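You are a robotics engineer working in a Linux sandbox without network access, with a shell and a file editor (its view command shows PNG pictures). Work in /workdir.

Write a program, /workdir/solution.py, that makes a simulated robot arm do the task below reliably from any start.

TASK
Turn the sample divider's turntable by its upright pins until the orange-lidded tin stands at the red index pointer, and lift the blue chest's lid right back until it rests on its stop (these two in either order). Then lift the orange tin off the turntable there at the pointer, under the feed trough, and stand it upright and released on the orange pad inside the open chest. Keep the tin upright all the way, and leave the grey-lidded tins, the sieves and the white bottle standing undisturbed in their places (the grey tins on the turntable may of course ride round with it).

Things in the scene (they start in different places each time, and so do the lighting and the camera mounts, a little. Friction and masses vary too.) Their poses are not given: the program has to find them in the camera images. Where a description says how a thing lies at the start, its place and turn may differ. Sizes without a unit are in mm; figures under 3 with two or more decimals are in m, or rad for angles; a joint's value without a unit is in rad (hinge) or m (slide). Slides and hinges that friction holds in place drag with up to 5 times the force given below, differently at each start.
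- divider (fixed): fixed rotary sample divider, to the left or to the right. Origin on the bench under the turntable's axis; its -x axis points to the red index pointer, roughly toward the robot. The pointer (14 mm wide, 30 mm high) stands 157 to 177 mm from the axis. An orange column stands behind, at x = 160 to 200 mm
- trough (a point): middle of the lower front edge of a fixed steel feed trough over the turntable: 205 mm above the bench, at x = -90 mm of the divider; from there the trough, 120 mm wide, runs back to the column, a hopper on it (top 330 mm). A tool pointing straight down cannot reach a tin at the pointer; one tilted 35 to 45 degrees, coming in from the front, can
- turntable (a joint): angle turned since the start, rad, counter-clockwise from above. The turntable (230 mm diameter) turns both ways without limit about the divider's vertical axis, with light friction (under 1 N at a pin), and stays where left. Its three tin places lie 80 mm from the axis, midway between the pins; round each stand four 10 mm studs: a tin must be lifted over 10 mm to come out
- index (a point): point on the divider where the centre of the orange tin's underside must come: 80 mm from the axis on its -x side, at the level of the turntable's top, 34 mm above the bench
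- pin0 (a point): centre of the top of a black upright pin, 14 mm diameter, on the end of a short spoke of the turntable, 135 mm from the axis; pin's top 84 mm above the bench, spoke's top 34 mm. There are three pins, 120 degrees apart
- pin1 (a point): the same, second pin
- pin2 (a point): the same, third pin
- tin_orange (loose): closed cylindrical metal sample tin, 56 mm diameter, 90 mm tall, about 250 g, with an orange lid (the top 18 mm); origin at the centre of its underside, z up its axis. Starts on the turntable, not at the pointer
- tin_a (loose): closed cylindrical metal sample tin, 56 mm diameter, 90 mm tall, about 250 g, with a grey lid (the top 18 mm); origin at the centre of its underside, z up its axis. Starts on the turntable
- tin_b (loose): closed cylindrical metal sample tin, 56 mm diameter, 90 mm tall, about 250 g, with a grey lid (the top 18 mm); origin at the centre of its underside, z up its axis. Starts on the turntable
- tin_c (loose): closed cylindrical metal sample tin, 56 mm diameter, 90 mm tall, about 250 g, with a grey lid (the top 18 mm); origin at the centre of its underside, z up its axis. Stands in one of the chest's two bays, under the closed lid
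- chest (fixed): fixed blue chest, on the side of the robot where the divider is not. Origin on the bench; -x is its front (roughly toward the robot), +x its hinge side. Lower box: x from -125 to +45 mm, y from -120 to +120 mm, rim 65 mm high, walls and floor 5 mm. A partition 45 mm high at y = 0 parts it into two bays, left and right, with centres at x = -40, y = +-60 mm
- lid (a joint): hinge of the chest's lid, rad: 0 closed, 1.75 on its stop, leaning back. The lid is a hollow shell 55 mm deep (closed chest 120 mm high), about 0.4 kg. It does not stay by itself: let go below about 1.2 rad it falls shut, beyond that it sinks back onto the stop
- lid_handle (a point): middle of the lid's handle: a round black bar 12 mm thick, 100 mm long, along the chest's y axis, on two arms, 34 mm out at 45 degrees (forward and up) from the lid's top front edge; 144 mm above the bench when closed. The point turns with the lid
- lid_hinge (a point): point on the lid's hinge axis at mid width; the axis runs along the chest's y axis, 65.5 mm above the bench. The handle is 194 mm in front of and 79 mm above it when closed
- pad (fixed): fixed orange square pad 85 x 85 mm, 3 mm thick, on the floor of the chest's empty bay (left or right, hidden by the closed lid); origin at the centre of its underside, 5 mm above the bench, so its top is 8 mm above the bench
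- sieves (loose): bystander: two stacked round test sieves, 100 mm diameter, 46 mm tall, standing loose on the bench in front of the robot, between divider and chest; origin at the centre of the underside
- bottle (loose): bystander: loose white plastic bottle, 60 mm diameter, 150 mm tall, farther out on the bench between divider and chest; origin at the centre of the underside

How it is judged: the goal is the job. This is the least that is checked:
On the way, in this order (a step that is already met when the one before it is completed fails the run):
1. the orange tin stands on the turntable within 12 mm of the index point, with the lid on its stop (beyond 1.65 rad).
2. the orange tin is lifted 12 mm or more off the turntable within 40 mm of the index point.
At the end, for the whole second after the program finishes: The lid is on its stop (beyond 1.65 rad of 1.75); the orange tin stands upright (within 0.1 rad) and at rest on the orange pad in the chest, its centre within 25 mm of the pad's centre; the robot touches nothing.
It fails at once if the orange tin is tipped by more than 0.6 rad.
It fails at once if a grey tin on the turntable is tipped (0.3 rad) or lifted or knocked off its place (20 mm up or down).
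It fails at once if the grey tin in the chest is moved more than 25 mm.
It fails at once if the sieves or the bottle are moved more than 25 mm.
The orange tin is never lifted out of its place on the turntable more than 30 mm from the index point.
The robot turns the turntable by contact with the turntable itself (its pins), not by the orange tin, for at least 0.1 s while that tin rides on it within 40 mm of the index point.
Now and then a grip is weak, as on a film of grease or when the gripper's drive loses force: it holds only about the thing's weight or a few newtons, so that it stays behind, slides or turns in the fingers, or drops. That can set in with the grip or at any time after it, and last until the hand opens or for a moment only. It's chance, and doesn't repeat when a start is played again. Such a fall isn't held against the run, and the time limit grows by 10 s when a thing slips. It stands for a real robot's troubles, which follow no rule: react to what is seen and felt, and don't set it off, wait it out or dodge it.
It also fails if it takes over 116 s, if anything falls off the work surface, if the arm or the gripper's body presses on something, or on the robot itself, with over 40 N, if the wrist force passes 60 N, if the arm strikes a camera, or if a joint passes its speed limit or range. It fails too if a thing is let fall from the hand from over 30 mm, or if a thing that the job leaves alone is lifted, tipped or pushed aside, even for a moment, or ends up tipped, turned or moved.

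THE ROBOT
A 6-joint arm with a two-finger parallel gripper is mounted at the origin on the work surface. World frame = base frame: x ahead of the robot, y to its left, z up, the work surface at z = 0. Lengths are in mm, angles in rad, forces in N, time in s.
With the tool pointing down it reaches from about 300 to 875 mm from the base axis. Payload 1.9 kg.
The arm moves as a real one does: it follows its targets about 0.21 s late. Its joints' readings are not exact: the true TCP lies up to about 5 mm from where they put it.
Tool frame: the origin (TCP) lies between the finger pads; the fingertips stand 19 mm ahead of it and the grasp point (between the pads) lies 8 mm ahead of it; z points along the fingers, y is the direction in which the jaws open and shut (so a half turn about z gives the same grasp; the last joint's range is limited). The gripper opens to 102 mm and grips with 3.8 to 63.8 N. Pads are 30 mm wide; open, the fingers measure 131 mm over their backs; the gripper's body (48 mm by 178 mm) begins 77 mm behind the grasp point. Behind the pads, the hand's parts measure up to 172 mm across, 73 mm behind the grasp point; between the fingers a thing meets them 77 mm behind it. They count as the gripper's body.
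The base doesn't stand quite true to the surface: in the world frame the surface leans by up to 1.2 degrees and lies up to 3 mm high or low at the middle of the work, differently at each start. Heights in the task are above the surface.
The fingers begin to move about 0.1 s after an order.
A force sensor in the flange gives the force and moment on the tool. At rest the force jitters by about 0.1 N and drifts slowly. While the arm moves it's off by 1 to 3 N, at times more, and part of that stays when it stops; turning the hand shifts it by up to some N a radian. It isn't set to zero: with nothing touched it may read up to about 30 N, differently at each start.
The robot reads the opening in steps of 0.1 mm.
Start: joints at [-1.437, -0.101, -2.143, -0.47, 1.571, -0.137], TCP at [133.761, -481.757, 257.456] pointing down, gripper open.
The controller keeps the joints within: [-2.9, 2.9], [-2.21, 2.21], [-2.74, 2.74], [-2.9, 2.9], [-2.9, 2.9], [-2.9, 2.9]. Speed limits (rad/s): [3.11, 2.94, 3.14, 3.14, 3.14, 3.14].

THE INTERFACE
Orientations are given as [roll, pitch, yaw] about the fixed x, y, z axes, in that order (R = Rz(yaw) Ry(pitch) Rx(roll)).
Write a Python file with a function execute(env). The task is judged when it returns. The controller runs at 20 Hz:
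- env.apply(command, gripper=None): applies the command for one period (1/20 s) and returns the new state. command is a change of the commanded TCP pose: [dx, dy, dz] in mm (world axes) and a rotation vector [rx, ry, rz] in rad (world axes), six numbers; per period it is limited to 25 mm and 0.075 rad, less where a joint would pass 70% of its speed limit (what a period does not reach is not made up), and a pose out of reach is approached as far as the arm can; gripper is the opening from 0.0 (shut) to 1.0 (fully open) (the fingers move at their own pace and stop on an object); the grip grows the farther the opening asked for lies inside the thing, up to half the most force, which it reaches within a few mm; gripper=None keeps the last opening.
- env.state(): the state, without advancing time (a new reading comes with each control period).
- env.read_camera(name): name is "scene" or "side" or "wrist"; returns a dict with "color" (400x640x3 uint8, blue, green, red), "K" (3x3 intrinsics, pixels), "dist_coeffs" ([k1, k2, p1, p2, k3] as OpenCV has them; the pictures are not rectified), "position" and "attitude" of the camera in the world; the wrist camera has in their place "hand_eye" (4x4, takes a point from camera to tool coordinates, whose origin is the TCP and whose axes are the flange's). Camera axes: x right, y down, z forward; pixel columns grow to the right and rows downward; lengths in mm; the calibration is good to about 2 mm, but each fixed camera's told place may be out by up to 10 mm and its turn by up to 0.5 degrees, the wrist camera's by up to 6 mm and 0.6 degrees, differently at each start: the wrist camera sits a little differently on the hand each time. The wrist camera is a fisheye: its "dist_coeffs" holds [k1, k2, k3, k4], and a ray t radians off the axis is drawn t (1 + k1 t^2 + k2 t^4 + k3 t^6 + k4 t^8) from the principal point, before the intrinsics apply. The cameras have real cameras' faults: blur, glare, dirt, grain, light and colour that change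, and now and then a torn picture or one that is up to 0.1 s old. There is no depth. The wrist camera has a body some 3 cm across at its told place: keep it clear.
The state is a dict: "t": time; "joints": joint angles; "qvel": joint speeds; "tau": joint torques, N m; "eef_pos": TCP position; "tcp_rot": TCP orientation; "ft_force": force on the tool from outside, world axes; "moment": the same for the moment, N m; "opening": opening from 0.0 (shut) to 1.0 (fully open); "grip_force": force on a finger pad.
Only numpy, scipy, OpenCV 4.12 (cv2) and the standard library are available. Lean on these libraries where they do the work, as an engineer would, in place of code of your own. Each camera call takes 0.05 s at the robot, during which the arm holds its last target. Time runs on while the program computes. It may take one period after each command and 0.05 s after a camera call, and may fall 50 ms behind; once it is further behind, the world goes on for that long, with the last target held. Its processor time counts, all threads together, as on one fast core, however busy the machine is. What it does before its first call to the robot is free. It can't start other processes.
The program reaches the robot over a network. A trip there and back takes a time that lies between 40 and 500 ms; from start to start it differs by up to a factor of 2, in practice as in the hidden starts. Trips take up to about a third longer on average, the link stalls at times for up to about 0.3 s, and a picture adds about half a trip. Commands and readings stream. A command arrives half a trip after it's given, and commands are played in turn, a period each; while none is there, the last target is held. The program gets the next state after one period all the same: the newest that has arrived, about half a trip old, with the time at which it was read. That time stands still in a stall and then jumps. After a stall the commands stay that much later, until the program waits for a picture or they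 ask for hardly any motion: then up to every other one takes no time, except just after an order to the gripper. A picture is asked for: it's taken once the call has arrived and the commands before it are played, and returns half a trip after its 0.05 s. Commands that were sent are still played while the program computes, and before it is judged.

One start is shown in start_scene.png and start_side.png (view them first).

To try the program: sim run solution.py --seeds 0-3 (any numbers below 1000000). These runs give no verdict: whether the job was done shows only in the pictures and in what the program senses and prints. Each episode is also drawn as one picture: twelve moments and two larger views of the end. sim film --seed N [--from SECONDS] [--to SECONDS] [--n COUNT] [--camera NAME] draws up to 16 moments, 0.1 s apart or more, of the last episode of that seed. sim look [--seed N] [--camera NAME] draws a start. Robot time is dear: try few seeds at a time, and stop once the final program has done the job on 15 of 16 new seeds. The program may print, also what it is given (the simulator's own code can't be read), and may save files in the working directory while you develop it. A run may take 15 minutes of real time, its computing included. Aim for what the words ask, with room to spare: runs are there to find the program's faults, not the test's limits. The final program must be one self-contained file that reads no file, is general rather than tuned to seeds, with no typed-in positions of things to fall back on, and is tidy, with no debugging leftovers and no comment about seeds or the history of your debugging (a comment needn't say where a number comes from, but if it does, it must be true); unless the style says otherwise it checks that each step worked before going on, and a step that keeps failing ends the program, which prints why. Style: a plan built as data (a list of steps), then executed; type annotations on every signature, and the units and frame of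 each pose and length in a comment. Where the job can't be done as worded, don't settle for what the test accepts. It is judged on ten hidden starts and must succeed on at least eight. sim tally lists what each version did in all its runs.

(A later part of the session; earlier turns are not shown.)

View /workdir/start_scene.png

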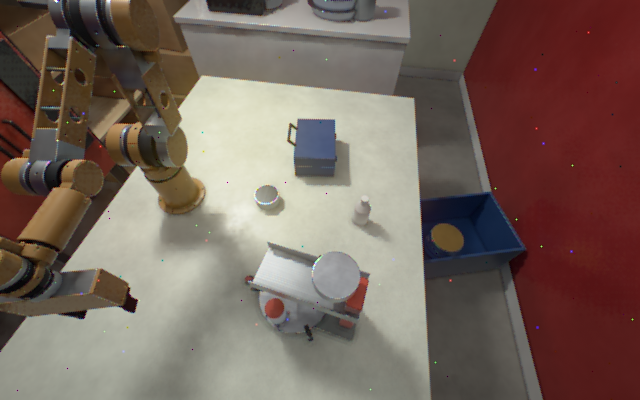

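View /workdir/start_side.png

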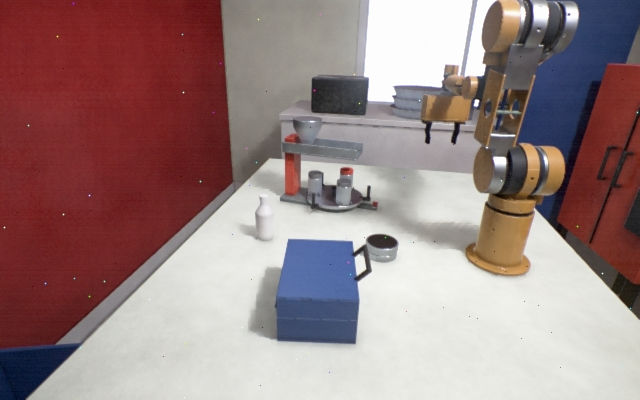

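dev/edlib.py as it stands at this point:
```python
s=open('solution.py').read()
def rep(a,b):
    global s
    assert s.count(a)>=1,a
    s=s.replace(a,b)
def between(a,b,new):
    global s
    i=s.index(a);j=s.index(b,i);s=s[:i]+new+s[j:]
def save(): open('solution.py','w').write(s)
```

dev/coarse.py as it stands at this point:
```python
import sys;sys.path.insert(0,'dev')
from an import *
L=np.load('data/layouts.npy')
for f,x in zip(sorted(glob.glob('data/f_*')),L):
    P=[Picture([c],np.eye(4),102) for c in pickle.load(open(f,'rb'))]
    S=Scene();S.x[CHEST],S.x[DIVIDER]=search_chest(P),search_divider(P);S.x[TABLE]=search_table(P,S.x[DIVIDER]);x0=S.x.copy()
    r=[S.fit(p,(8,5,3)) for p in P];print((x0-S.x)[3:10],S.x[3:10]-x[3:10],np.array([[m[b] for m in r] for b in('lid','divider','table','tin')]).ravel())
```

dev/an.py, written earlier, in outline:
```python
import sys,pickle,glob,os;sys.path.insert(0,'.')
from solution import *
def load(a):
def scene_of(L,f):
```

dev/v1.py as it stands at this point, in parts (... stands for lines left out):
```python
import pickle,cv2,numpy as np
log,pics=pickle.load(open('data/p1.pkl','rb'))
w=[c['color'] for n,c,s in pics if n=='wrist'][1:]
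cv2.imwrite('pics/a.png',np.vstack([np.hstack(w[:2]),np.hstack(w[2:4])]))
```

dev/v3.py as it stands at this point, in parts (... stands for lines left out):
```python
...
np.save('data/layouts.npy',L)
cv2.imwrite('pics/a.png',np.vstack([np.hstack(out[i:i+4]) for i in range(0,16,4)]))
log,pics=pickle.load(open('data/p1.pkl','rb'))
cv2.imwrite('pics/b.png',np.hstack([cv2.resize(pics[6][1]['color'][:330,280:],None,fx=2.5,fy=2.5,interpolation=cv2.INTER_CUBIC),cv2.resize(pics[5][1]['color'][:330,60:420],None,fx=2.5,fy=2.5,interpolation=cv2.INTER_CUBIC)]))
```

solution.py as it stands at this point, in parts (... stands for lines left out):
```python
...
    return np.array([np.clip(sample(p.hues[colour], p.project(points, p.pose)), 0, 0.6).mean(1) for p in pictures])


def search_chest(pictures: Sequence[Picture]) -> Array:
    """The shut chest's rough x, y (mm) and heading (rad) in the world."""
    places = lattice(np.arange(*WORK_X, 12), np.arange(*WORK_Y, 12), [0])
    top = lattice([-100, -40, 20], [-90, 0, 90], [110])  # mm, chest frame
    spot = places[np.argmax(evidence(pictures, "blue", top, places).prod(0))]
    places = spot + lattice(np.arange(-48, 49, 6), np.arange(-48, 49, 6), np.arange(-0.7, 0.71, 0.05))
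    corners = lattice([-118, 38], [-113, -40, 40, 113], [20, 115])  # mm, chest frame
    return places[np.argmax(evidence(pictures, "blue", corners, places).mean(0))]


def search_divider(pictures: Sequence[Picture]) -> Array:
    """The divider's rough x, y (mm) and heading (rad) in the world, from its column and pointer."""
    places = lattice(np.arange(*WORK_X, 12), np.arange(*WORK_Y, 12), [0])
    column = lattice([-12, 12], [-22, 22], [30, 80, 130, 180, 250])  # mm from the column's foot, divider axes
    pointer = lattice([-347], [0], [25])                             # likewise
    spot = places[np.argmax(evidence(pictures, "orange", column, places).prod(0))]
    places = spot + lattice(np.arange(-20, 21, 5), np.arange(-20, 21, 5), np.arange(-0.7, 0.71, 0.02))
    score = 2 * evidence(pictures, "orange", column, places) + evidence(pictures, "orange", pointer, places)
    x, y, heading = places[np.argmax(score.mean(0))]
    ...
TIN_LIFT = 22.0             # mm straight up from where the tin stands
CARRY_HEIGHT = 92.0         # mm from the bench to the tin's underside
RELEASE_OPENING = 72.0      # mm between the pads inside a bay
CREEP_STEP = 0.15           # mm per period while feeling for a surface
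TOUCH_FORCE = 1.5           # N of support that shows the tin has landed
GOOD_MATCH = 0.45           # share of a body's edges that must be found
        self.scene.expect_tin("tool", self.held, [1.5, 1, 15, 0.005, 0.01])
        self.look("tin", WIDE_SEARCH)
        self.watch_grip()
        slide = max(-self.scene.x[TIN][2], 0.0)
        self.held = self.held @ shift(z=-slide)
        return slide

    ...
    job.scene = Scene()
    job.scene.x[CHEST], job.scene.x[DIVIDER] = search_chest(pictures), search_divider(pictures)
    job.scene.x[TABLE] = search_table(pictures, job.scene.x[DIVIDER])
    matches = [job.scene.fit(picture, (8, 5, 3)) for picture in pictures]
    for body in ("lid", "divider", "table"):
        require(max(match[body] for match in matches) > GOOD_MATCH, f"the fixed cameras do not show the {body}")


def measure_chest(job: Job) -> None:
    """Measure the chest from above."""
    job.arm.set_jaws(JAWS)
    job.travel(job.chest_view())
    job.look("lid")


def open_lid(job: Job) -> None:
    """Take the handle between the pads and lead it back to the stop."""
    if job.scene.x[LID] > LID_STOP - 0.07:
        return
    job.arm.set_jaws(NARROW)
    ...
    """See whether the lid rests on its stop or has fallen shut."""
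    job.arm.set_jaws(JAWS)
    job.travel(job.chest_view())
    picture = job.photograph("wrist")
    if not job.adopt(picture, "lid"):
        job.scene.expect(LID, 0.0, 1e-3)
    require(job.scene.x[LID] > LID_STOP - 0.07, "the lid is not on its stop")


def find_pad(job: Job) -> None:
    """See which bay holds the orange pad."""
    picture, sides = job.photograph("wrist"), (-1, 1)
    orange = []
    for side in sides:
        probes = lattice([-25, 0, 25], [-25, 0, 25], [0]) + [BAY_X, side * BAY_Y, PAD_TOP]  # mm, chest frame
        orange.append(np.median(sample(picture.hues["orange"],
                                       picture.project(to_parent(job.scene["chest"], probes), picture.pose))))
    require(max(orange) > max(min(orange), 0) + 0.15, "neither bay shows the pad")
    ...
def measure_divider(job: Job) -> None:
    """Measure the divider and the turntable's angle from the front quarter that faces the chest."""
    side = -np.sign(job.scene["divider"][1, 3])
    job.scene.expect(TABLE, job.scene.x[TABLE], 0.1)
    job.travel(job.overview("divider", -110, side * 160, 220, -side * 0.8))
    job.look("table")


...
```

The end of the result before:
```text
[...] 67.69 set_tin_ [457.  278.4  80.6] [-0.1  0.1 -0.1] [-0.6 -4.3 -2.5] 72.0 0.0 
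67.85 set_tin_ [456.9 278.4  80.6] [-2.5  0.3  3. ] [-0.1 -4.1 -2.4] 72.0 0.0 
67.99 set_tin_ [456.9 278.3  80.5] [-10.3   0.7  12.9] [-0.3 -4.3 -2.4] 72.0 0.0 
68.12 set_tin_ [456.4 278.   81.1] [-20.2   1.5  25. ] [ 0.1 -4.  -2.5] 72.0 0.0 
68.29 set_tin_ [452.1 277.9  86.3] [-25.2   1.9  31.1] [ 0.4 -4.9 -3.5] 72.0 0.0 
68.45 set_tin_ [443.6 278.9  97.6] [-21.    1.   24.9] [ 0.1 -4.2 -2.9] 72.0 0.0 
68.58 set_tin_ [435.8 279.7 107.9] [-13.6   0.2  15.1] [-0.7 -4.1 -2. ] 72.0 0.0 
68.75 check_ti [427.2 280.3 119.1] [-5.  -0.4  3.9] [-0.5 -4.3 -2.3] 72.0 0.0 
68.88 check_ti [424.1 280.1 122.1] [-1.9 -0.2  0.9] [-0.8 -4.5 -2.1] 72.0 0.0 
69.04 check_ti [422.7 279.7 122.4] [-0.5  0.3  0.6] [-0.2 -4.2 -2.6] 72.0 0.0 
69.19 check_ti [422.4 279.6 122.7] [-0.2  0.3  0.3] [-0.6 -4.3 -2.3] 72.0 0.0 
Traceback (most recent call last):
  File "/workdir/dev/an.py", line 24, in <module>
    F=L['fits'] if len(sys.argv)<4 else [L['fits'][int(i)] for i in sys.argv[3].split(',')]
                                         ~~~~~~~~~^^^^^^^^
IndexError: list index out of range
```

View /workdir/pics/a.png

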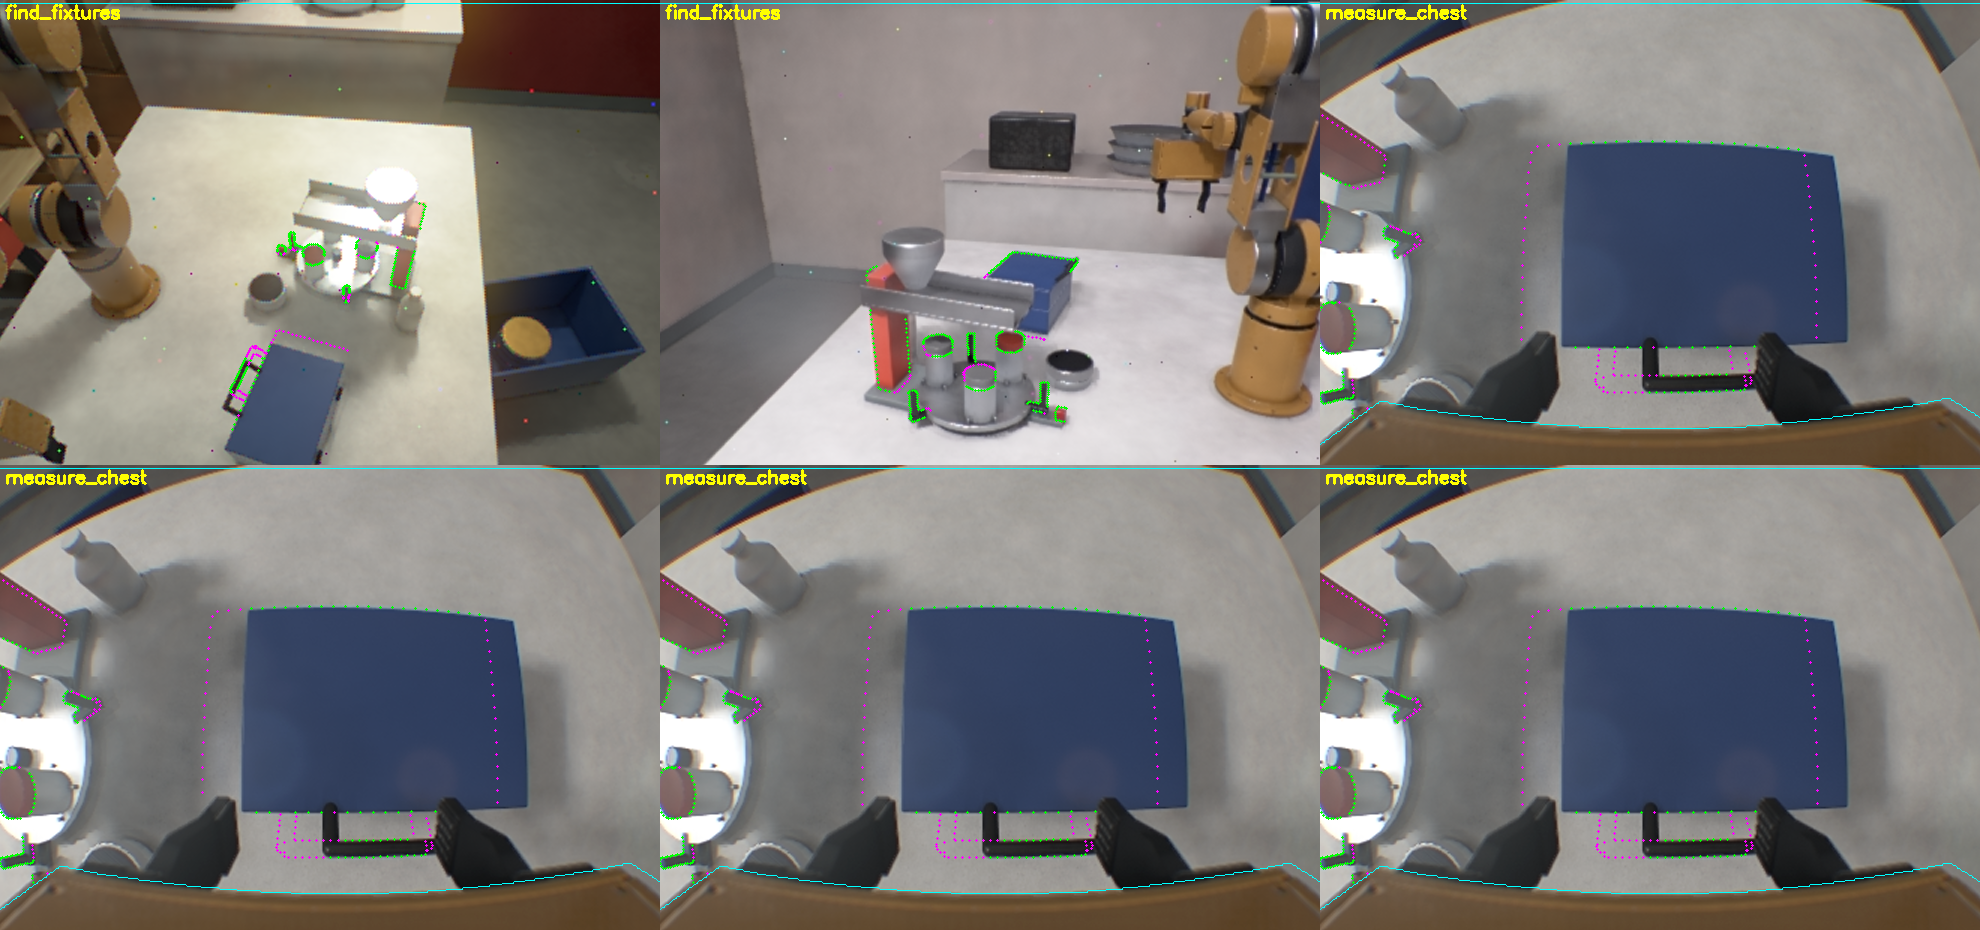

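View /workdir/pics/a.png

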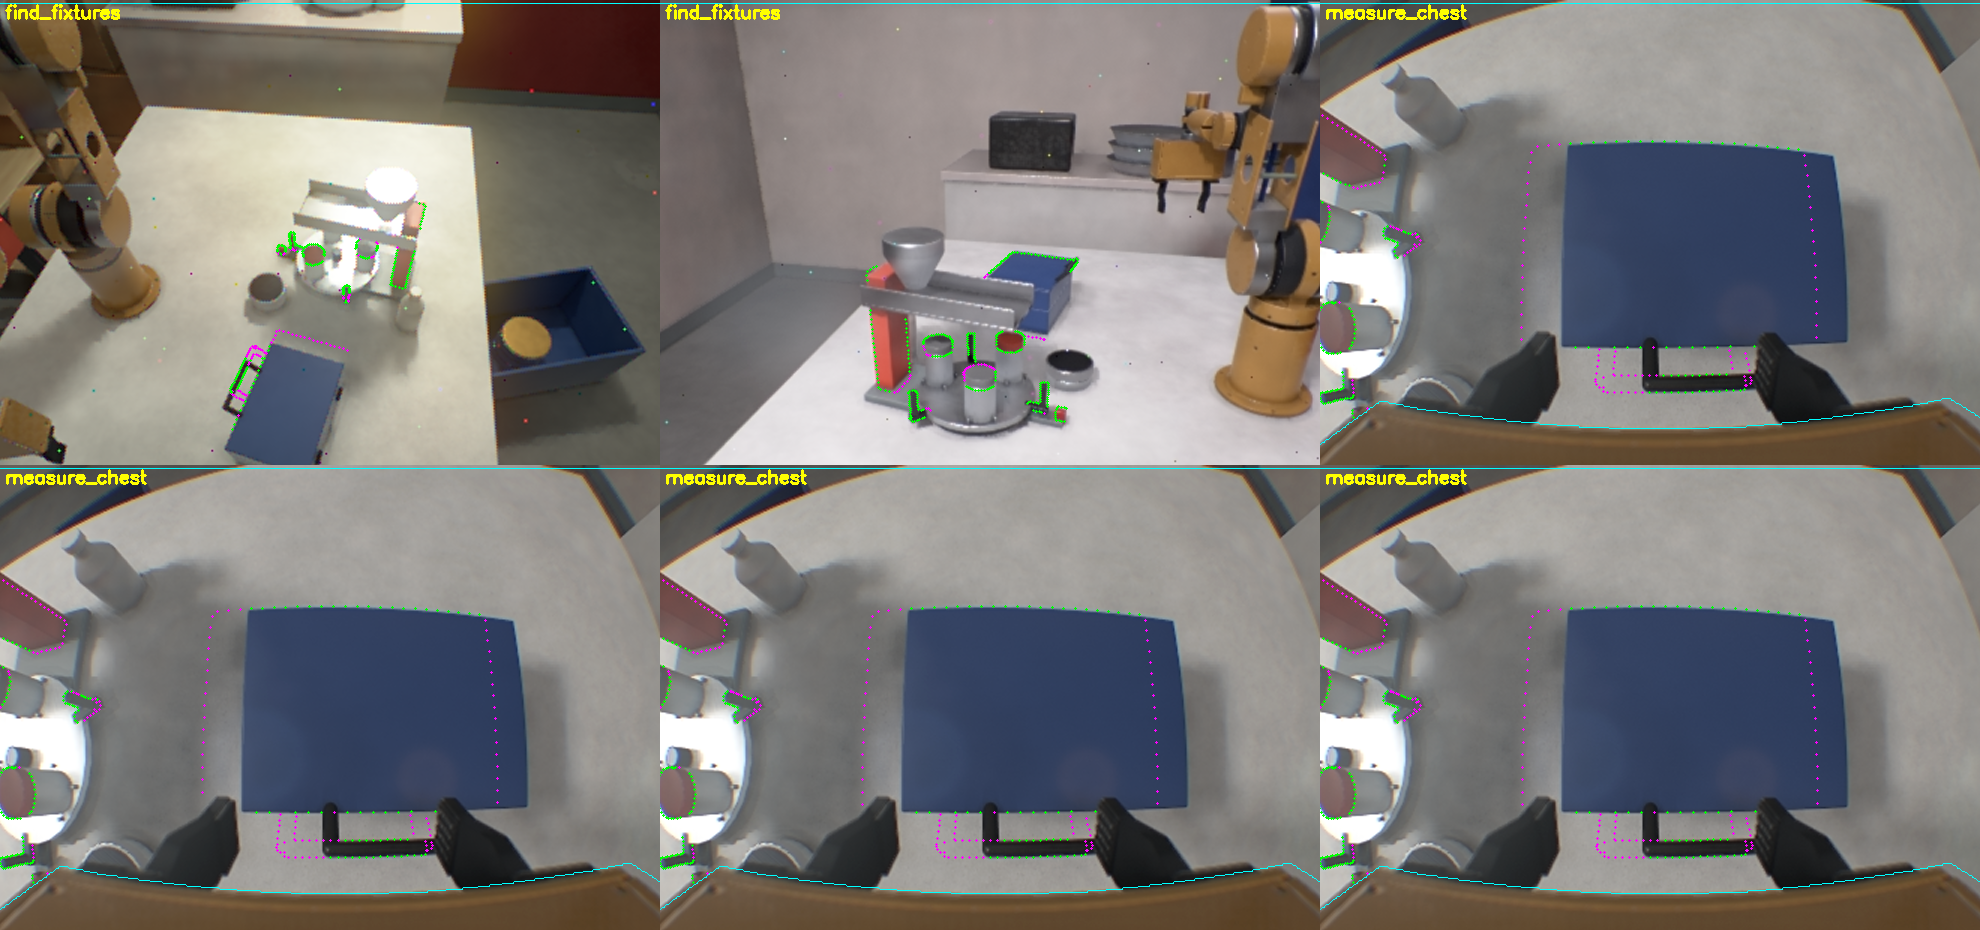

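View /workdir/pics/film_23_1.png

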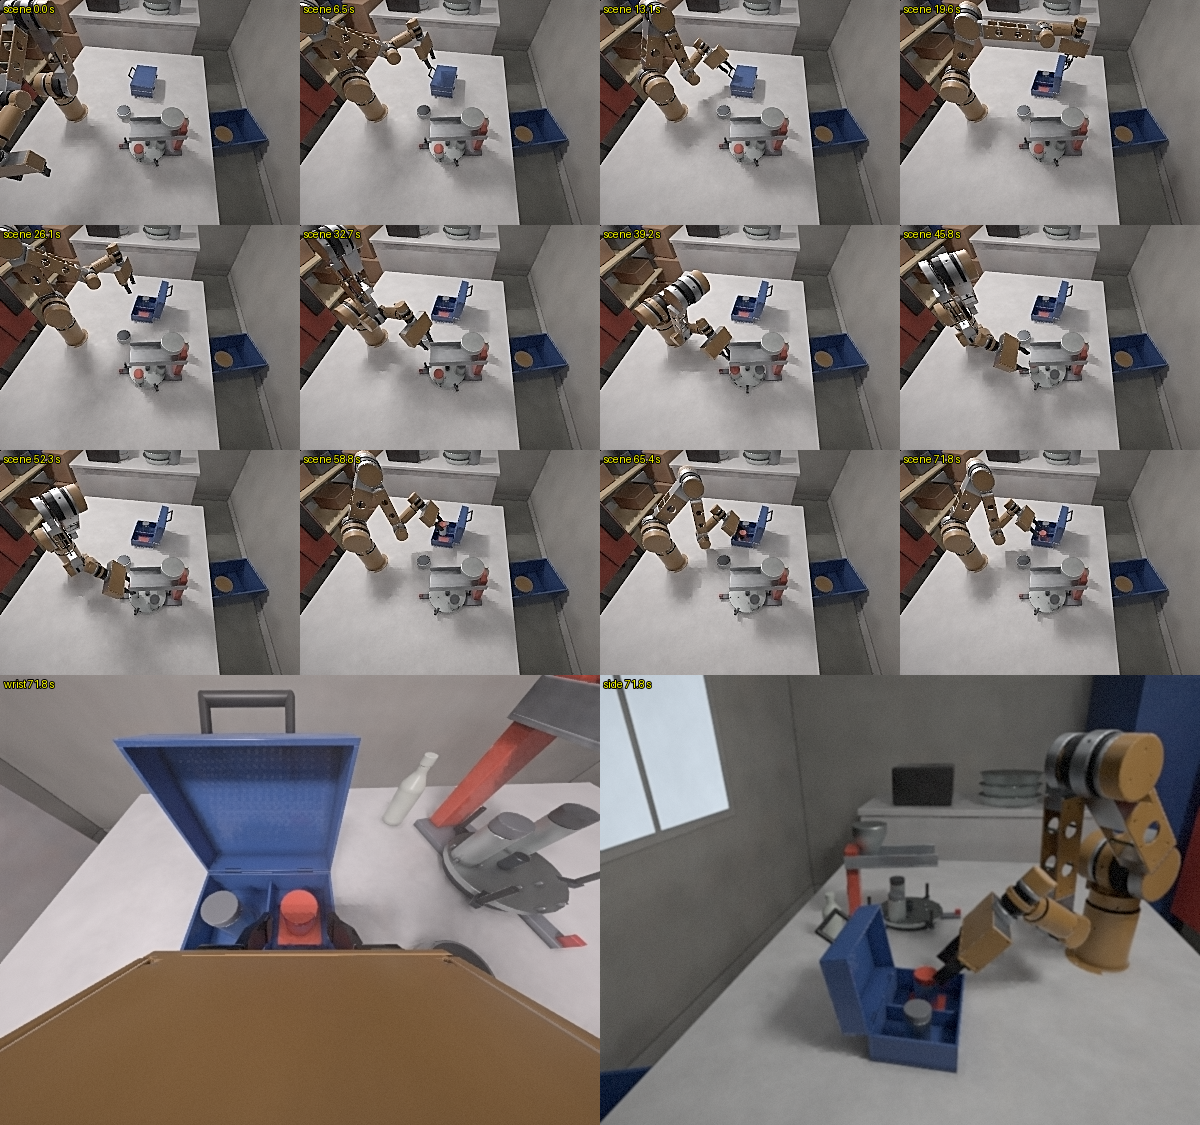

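```bash
cd /workdir; python3 - <<'E'
import sys;sys.path.insert(0,'dev')
from edlib import *
between('def search_chest','def search_divider','''def search_chest(pictures: Sequence[Picture]) -> Array:
    """The shut chest's rough x, y (mm) and heading (rad) in the world, from its blue top."""
    places = lattice(np.arange(*WORK_X, 12), np.arange(*WORK_Y, 12), [0])
    top = lattice([-100, -40, 20], [-90, 0, 90], [110])  # mm, chest frame
    return refine_chest(pictures, places[np.argmax(evidence(pictures, "blue", top, places).prod(0))], 0.7)


def refine_chest(pictures: Sequence[Picture], guess: Array, swing: float) -> Array:
    """The best x, y (mm) and heading (rad) in the world for the shut chest near a guess, turning up to swing (rad)."""
    places = guess + lattice(np.arange(-54, 55, 6), np.arange(-54, 55, 6), np.linspace(-swing, swing, 25))
    sides = np.vstack([lattice([-1, 1], [-0.9, -0.6, 0.6, 0.9], [0]), lattice([-0.9, -0.3, 0.3, 0.9], [-1, 1], [0])])
    inside, outside = (sides * [85 + margin, 120 + margin, 0] + [-40, 0, 120] for margin in (-7, 9))  # mm, chest frame
    score = evidence(pictures, "blue", inside, places) - 0.6 * evidence(pictures, "blue", outside, places)
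    return places[np.argmax(score.sum(0))]


''')
between('    matches = [job.scene.fit','def open_lid','''    matches = [job.scene.fit(picture, (8, 5, 3)) for picture in pictures]
    for body in ("lid", "divider", "table"):
        require(np.mean([match[body] for match in matches]) > GOOD_MATCH, f"the fixed cameras do not show the {body}")


def measure_chest(job: Job) -> None:
    """Measure the shut chest afresh from above."""
    job.arm.set_jaws(JAWS)
    job.travel(job.chest_view())
    picture = job.photograph("wrist")
    job.scene.expect(CHEST, refine_chest([picture], job.scene.x[CHEST], 0.25), [10, 10, 0.05])
    require(job.adopt(picture, "lid"), "the wrist camera does not show the shut chest")


''')
between('    picture = job.photograph("wrist")\n    if not job.adopt(picture, "lid")','    orange = []','''    picture = job.photograph("wrist")
    if not job.adopt(picture, "lid"):
        job.scene.expect(LID, 0.0, 1e-3)
        if not job.adopt(picture, "lid"):
            job.scene.expect(LID, LID_STOP, 0.05)
            raise Setback("the lid is seen neither open nor shut")
    require(job.scene.x[LID] > LID_STOP - 0.07, "the lid is not on its stop")


def find_pad(job: Job) -> None:
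    """See which bay holds the orange pad."""
    picture, sides = job.photograph("wrist"), (-1, 1)
''')
rep('''    job.scene.expect(TABLE, job.scene.x[TABLE], 0.1)
''','''    job.scene.expect(TABLE, job.scene.x[TABLE], 0.1)
    job.scene.expect(DIVIDER, job.scene.x[DIVIDER], [5, 5, 0.02])
''') if 0 else None
rep('''        slide = max(-self.scene.x[TIN][2], 0.0)
''','''        slide = -self.scene.x[TIN][2] if self.scene.x[TIN][2] < -SLIDE_NOISE else 0.0
''')
rep('CREEP_STEP =','SLIDE_NOISE = 3.0           # mm of apparent slide in the fingers that is ignored\nCREEP_STEP =')
save()
E
python3 dev/coarse.py; python3 - <<'E'
import sys;sys.path.insert(0,'dev')
from an import *
I=[]
for n in('21925596','21925155','21926645'):
    L=load(n);I.append(np.hstack([draw(L,L['fits'][i]) for i in (6,7,13)]))
    for f in L['fits']: print(f['step'][:9],' '.join('%s %.2f'%(k[:3],v) for k,v in f['r'].items() if v),end=' | ')
    print()
cv2.imwrite('pics/a.png',np.vstack(I))
for n in('21917025','21925596','21925155','21926645'):
    L=load(n);print(refine_chest([Picture(*L['pics'][2])],L['fits'][1]['x'][CHEST],.25),L['fits'][-1]['x'][CHEST])
I=[]
for k in (8,9):
    sh=pickle.load(open(sorted(glob.glob('data/f_*'))[k],'rb'));I.append(np.hstack([c['color'] for c in sh]))
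cv2.imwrite('pics/b.png',np.vstack(I))
E
```

View /workdir/pics/a.png

View /workdir/pics/b.png

```text
[ 0.33 -4.97  0.02  2.08 -1.18  0.03 -0.02] [ 0.71 -2.42 -0.01  0.86 -1.46 -0.03  0.03] [0.98 0.97 0.98 0.92 0.76 0.93 0.   1.  ]
[-2.79  4.    0.03  0.75 -0.77 -0.01 -0.01] [-0.49  1.54 -0.    0.96 -0.95 -0.01  0.01] [0.99 0.99 0.97 0.91 0.88 0.74 1.   1.  ]
[-5.72 -7.32  0.01  4.79 13.72  0.04 -0.04] [ -9.89 -40.3    0.02  -2.31  -3.78   0.    -0.  ] [0.99 0.94 0.89 0.87 0.78 0.84 1.   1.  ]
[-0.66  2.22  0.01  0.1  10.82  0.03 -0.01] [ 0.76  0.28 -0.    1.44  1.    0.01 -0.01] [1.   0.97 1.   0.68 1.   0.87 1.   1.  ]
[-1.71  1.65  0.01  1.17 15.48  0.09 -0.1 ] [-0.2  -2.19 -0.01  0.04 -0.09  0.01 -0.01] [1.   1.   0.71 0.87 0.8  0.96 0.   1.  ]
[ 3.   -2.05  0.01 -1.17  7.89  0.02 -0.01] [ 1.75  0.44 -0.    1.04  1.46 -0.    0.  ] [1.   0.93 0.93 0.78 0.95 0.75 1.   1.  ]
[ 2.61 -2.4  -0.02  5.49 11.71  0.08 -0.08] [-1.27  0.2  -0.   -0.65 -1.19 -0.03  0.03] [1.   0.95 0.97 0.91 0.77 0.92 0.   1.  ]
[  4.43  -0.74  -0.     5.4  -12.26  -0.05  -0.01] [ -1.24 -29.06  -0.03  -0.09   0.98   0.01  -0.01] [0.98 0.97 1.   0.96 0.97 0.81 0.   1.  ]
[-3.93 35.36  0.    7.59 15.36 -0.03  0.01] [ -1.85   4.41   0.03 -18.35 -30.65  -0.02  -0.07] [0.99 0.98 0.17 0.82 0.47 0.74 0.   1.  ]
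[-7.63 -2.21  0.03 -0.76 12.33  0.15  0.15] [ 0.65 -0.12  0.    0.64 -3.96  0.    0.  ] [1.   0.96 0.98 0.79 0.86 0.91 1.   1.  ]
[ 3.77  0.8  -0.02  2.35  8.4   0.02 -0.04] [  2.73 -17.5   -0.01   0.34   1.43   0.02  -0.02] [1.   1.   0.92 0.56 0.88 0.68 0.97 1.  ]
[  4.49 -22.21   0.03   6.64   2.16   0.03  -0.03] [-1.02  1.54 -0.01  0.25 -1.59 -0.02  0.01] [0.99 0.77 0.95 0.81 0.99 0.8  0.   1.  ]
[-0.79  3.96  0.02 -0.61 10.54  0.05 -0.11] [-0.72  3.35  0.   -0.11 -0.36 -0.03  0.04] [0.98 0.97 0.84 0.84 0.44 0.88 0.   1.  ]
[-0.94 -4.04  0.01  2.94  4.93  0.01 -0.04] [ -2.27 -32.34  -0.    -0.27  -2.38   0.01  -0.02] [0.99 0.73 0.98 0.85 0.75 0.85 1.   1.  ]
[ 1.7   1.4   0.03 -1.3  13.33  0.08 -0.06] [-1.95  1.22 -0.   -0.7  -0.79 -0.06  0.04] [1.   0.95 0.77 0.99 0.88 0.92 0.   1.  ]
[-1.35  2.95  0.03  5.95  4.06  0.01  0.  ] [-0.62  2.23  0.    0.55 -0.92 -0.01  0.01] [1.   0.86 0.95 0.83 0.49 0.81 0.   1.  ]
find_fixt che 0.84 lid 0.98 div 0.97 tab 0.86 tin 1.00 | find_fixt che 0.72 lid 0.99 div 0.91 tab 0.72 tin 1.00 | measure_c lid 0.95 div 0.58 tab 0.78 tin 1.00 | open_lid che 0.92 lid 1.00 | check_lid che 1.00 lid 1.00 div 0.58 tab 0.79 tin 1.00 | find_pad che 0.99 lid 1.00 div 0.65 tab 0.80 tin 1.00 | measure_d lid 0.61 div 0.20 tab 0.69 | turn_tabl che 0.84 lid 0.77 div 0.08 tab 0.69 tin 0.94 | check_ind che 0.84 lid 0.80 tab 0.98 tin 1.00 | grasp_tin che 0.85 lid 0.85 tab 1.00 tin 1.00 | grasp_tin che 0.85 lid 0.72 tab 0.93 tin 1.00 | set_tin_d che 1.00 lid 0.95 div 0.70 tab 0.88 tin 0.89 | set_tin_d che 0.92 lid 1.00 div 0.62 tab 0.87 tin 0.73 | check_tin che 0.97 lid 1.00 div 0.52 tab 0.89 tin 0.81 | 
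find_fixt che 0.25 lid 0.99 div 0.98 tab 0.76 | find_fixt che 0.84 lid 0.97 div 0.92 tab 0.92 tin 1.00 | measure_c lid 0.94 div 0.83 tab 0.94 tin 1.00 | open_lid che 0.26 lid 1.00 | check_lid che 0.98 lid 0.93 div 0.61 tab 0.93 tin 1.00 | find_pad che 0.99 lid 0.95 div 0.56 tab 0.93 tin 1.00 | measure_d che 0.68 lid 0.93 div 0.22 tab 0.80 tin 1.00 | turn_tabl che 1.00 lid 0.94 div 0.08 tab 0.80 tin 0.96 | check_ind che 0.96 lid 0.98 tab 0.98 tin 1.00 | grasp_tin che 0.91 lid 0.95 tab 1.00 tin 1.00 | grasp_tin che 0.93 lid 0.95 tab 0.93 tin 0.97 | set_tin_d che 0.78 lid 0.97 div 0.86 tab 0.81 tin 1.00 | set_tin_d che 0.83 lid 1.00 div 0.88 tab 0.84 tin 1.00 | check_tin che 0.98 lid 1.00 div 0.76 tab 0.81 tin 0.93 | 
find_fixt lid 1.00 div 1.00 tab 0.99 tin 1.00 | find_fixt lid 0.97 div 0.68 tab 0.89 tin 1.00 | measure_c lid 0.95 div 0.78 tab 0.96 tin 1.00 | open_lid che 0.21 lid 0.98 div 0.25 tab 0.50 | check_lid che 1.00 lid 0.98 div 0.87 tab 0.98 tin 1.00 | find_pad che 0.99 lid 1.00 div 0.85 tab 0.98 tin 1.00 | measure_d che 0.77 lid 0.92 div 0.32 tab 0.93 tin 1.00 | turn_tabl che 0.84 lid 0.99 div 0.17 tab 0.72 tin 0.92 | check_ind che 0.94 lid 1.00 tab 0.98 tin 1.00 | grasp_tin che 0.76 lid 0.96 tab 1.00 tin 0.93 | grasp_tin che 0.92 lid 1.00 tab 0.92 tin 0.85 | set_tin_d che 0.81 lid 0.96 div 0.78 tab 0.97 tin 1.00 | set_tin_d che 0.95 lid 1.00 div 0.87 tab 0.93 tin 0.94 | check_tin che 0.96 lid 1.00 div 0.67 tab 0.93 tin 0.74 | 
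[ 550.86 -301.6    -0.17] [ 561.66 -267.54   -0.19]
[504.61 337.76  -0.06] [503.25 336.66  -0.04]
[597.58 168.19  -0.16] [597.31 170.9   -0.14]
[ 556.13 -193.83   -0.15] [ 551.4  -193.8    -0.14]
```

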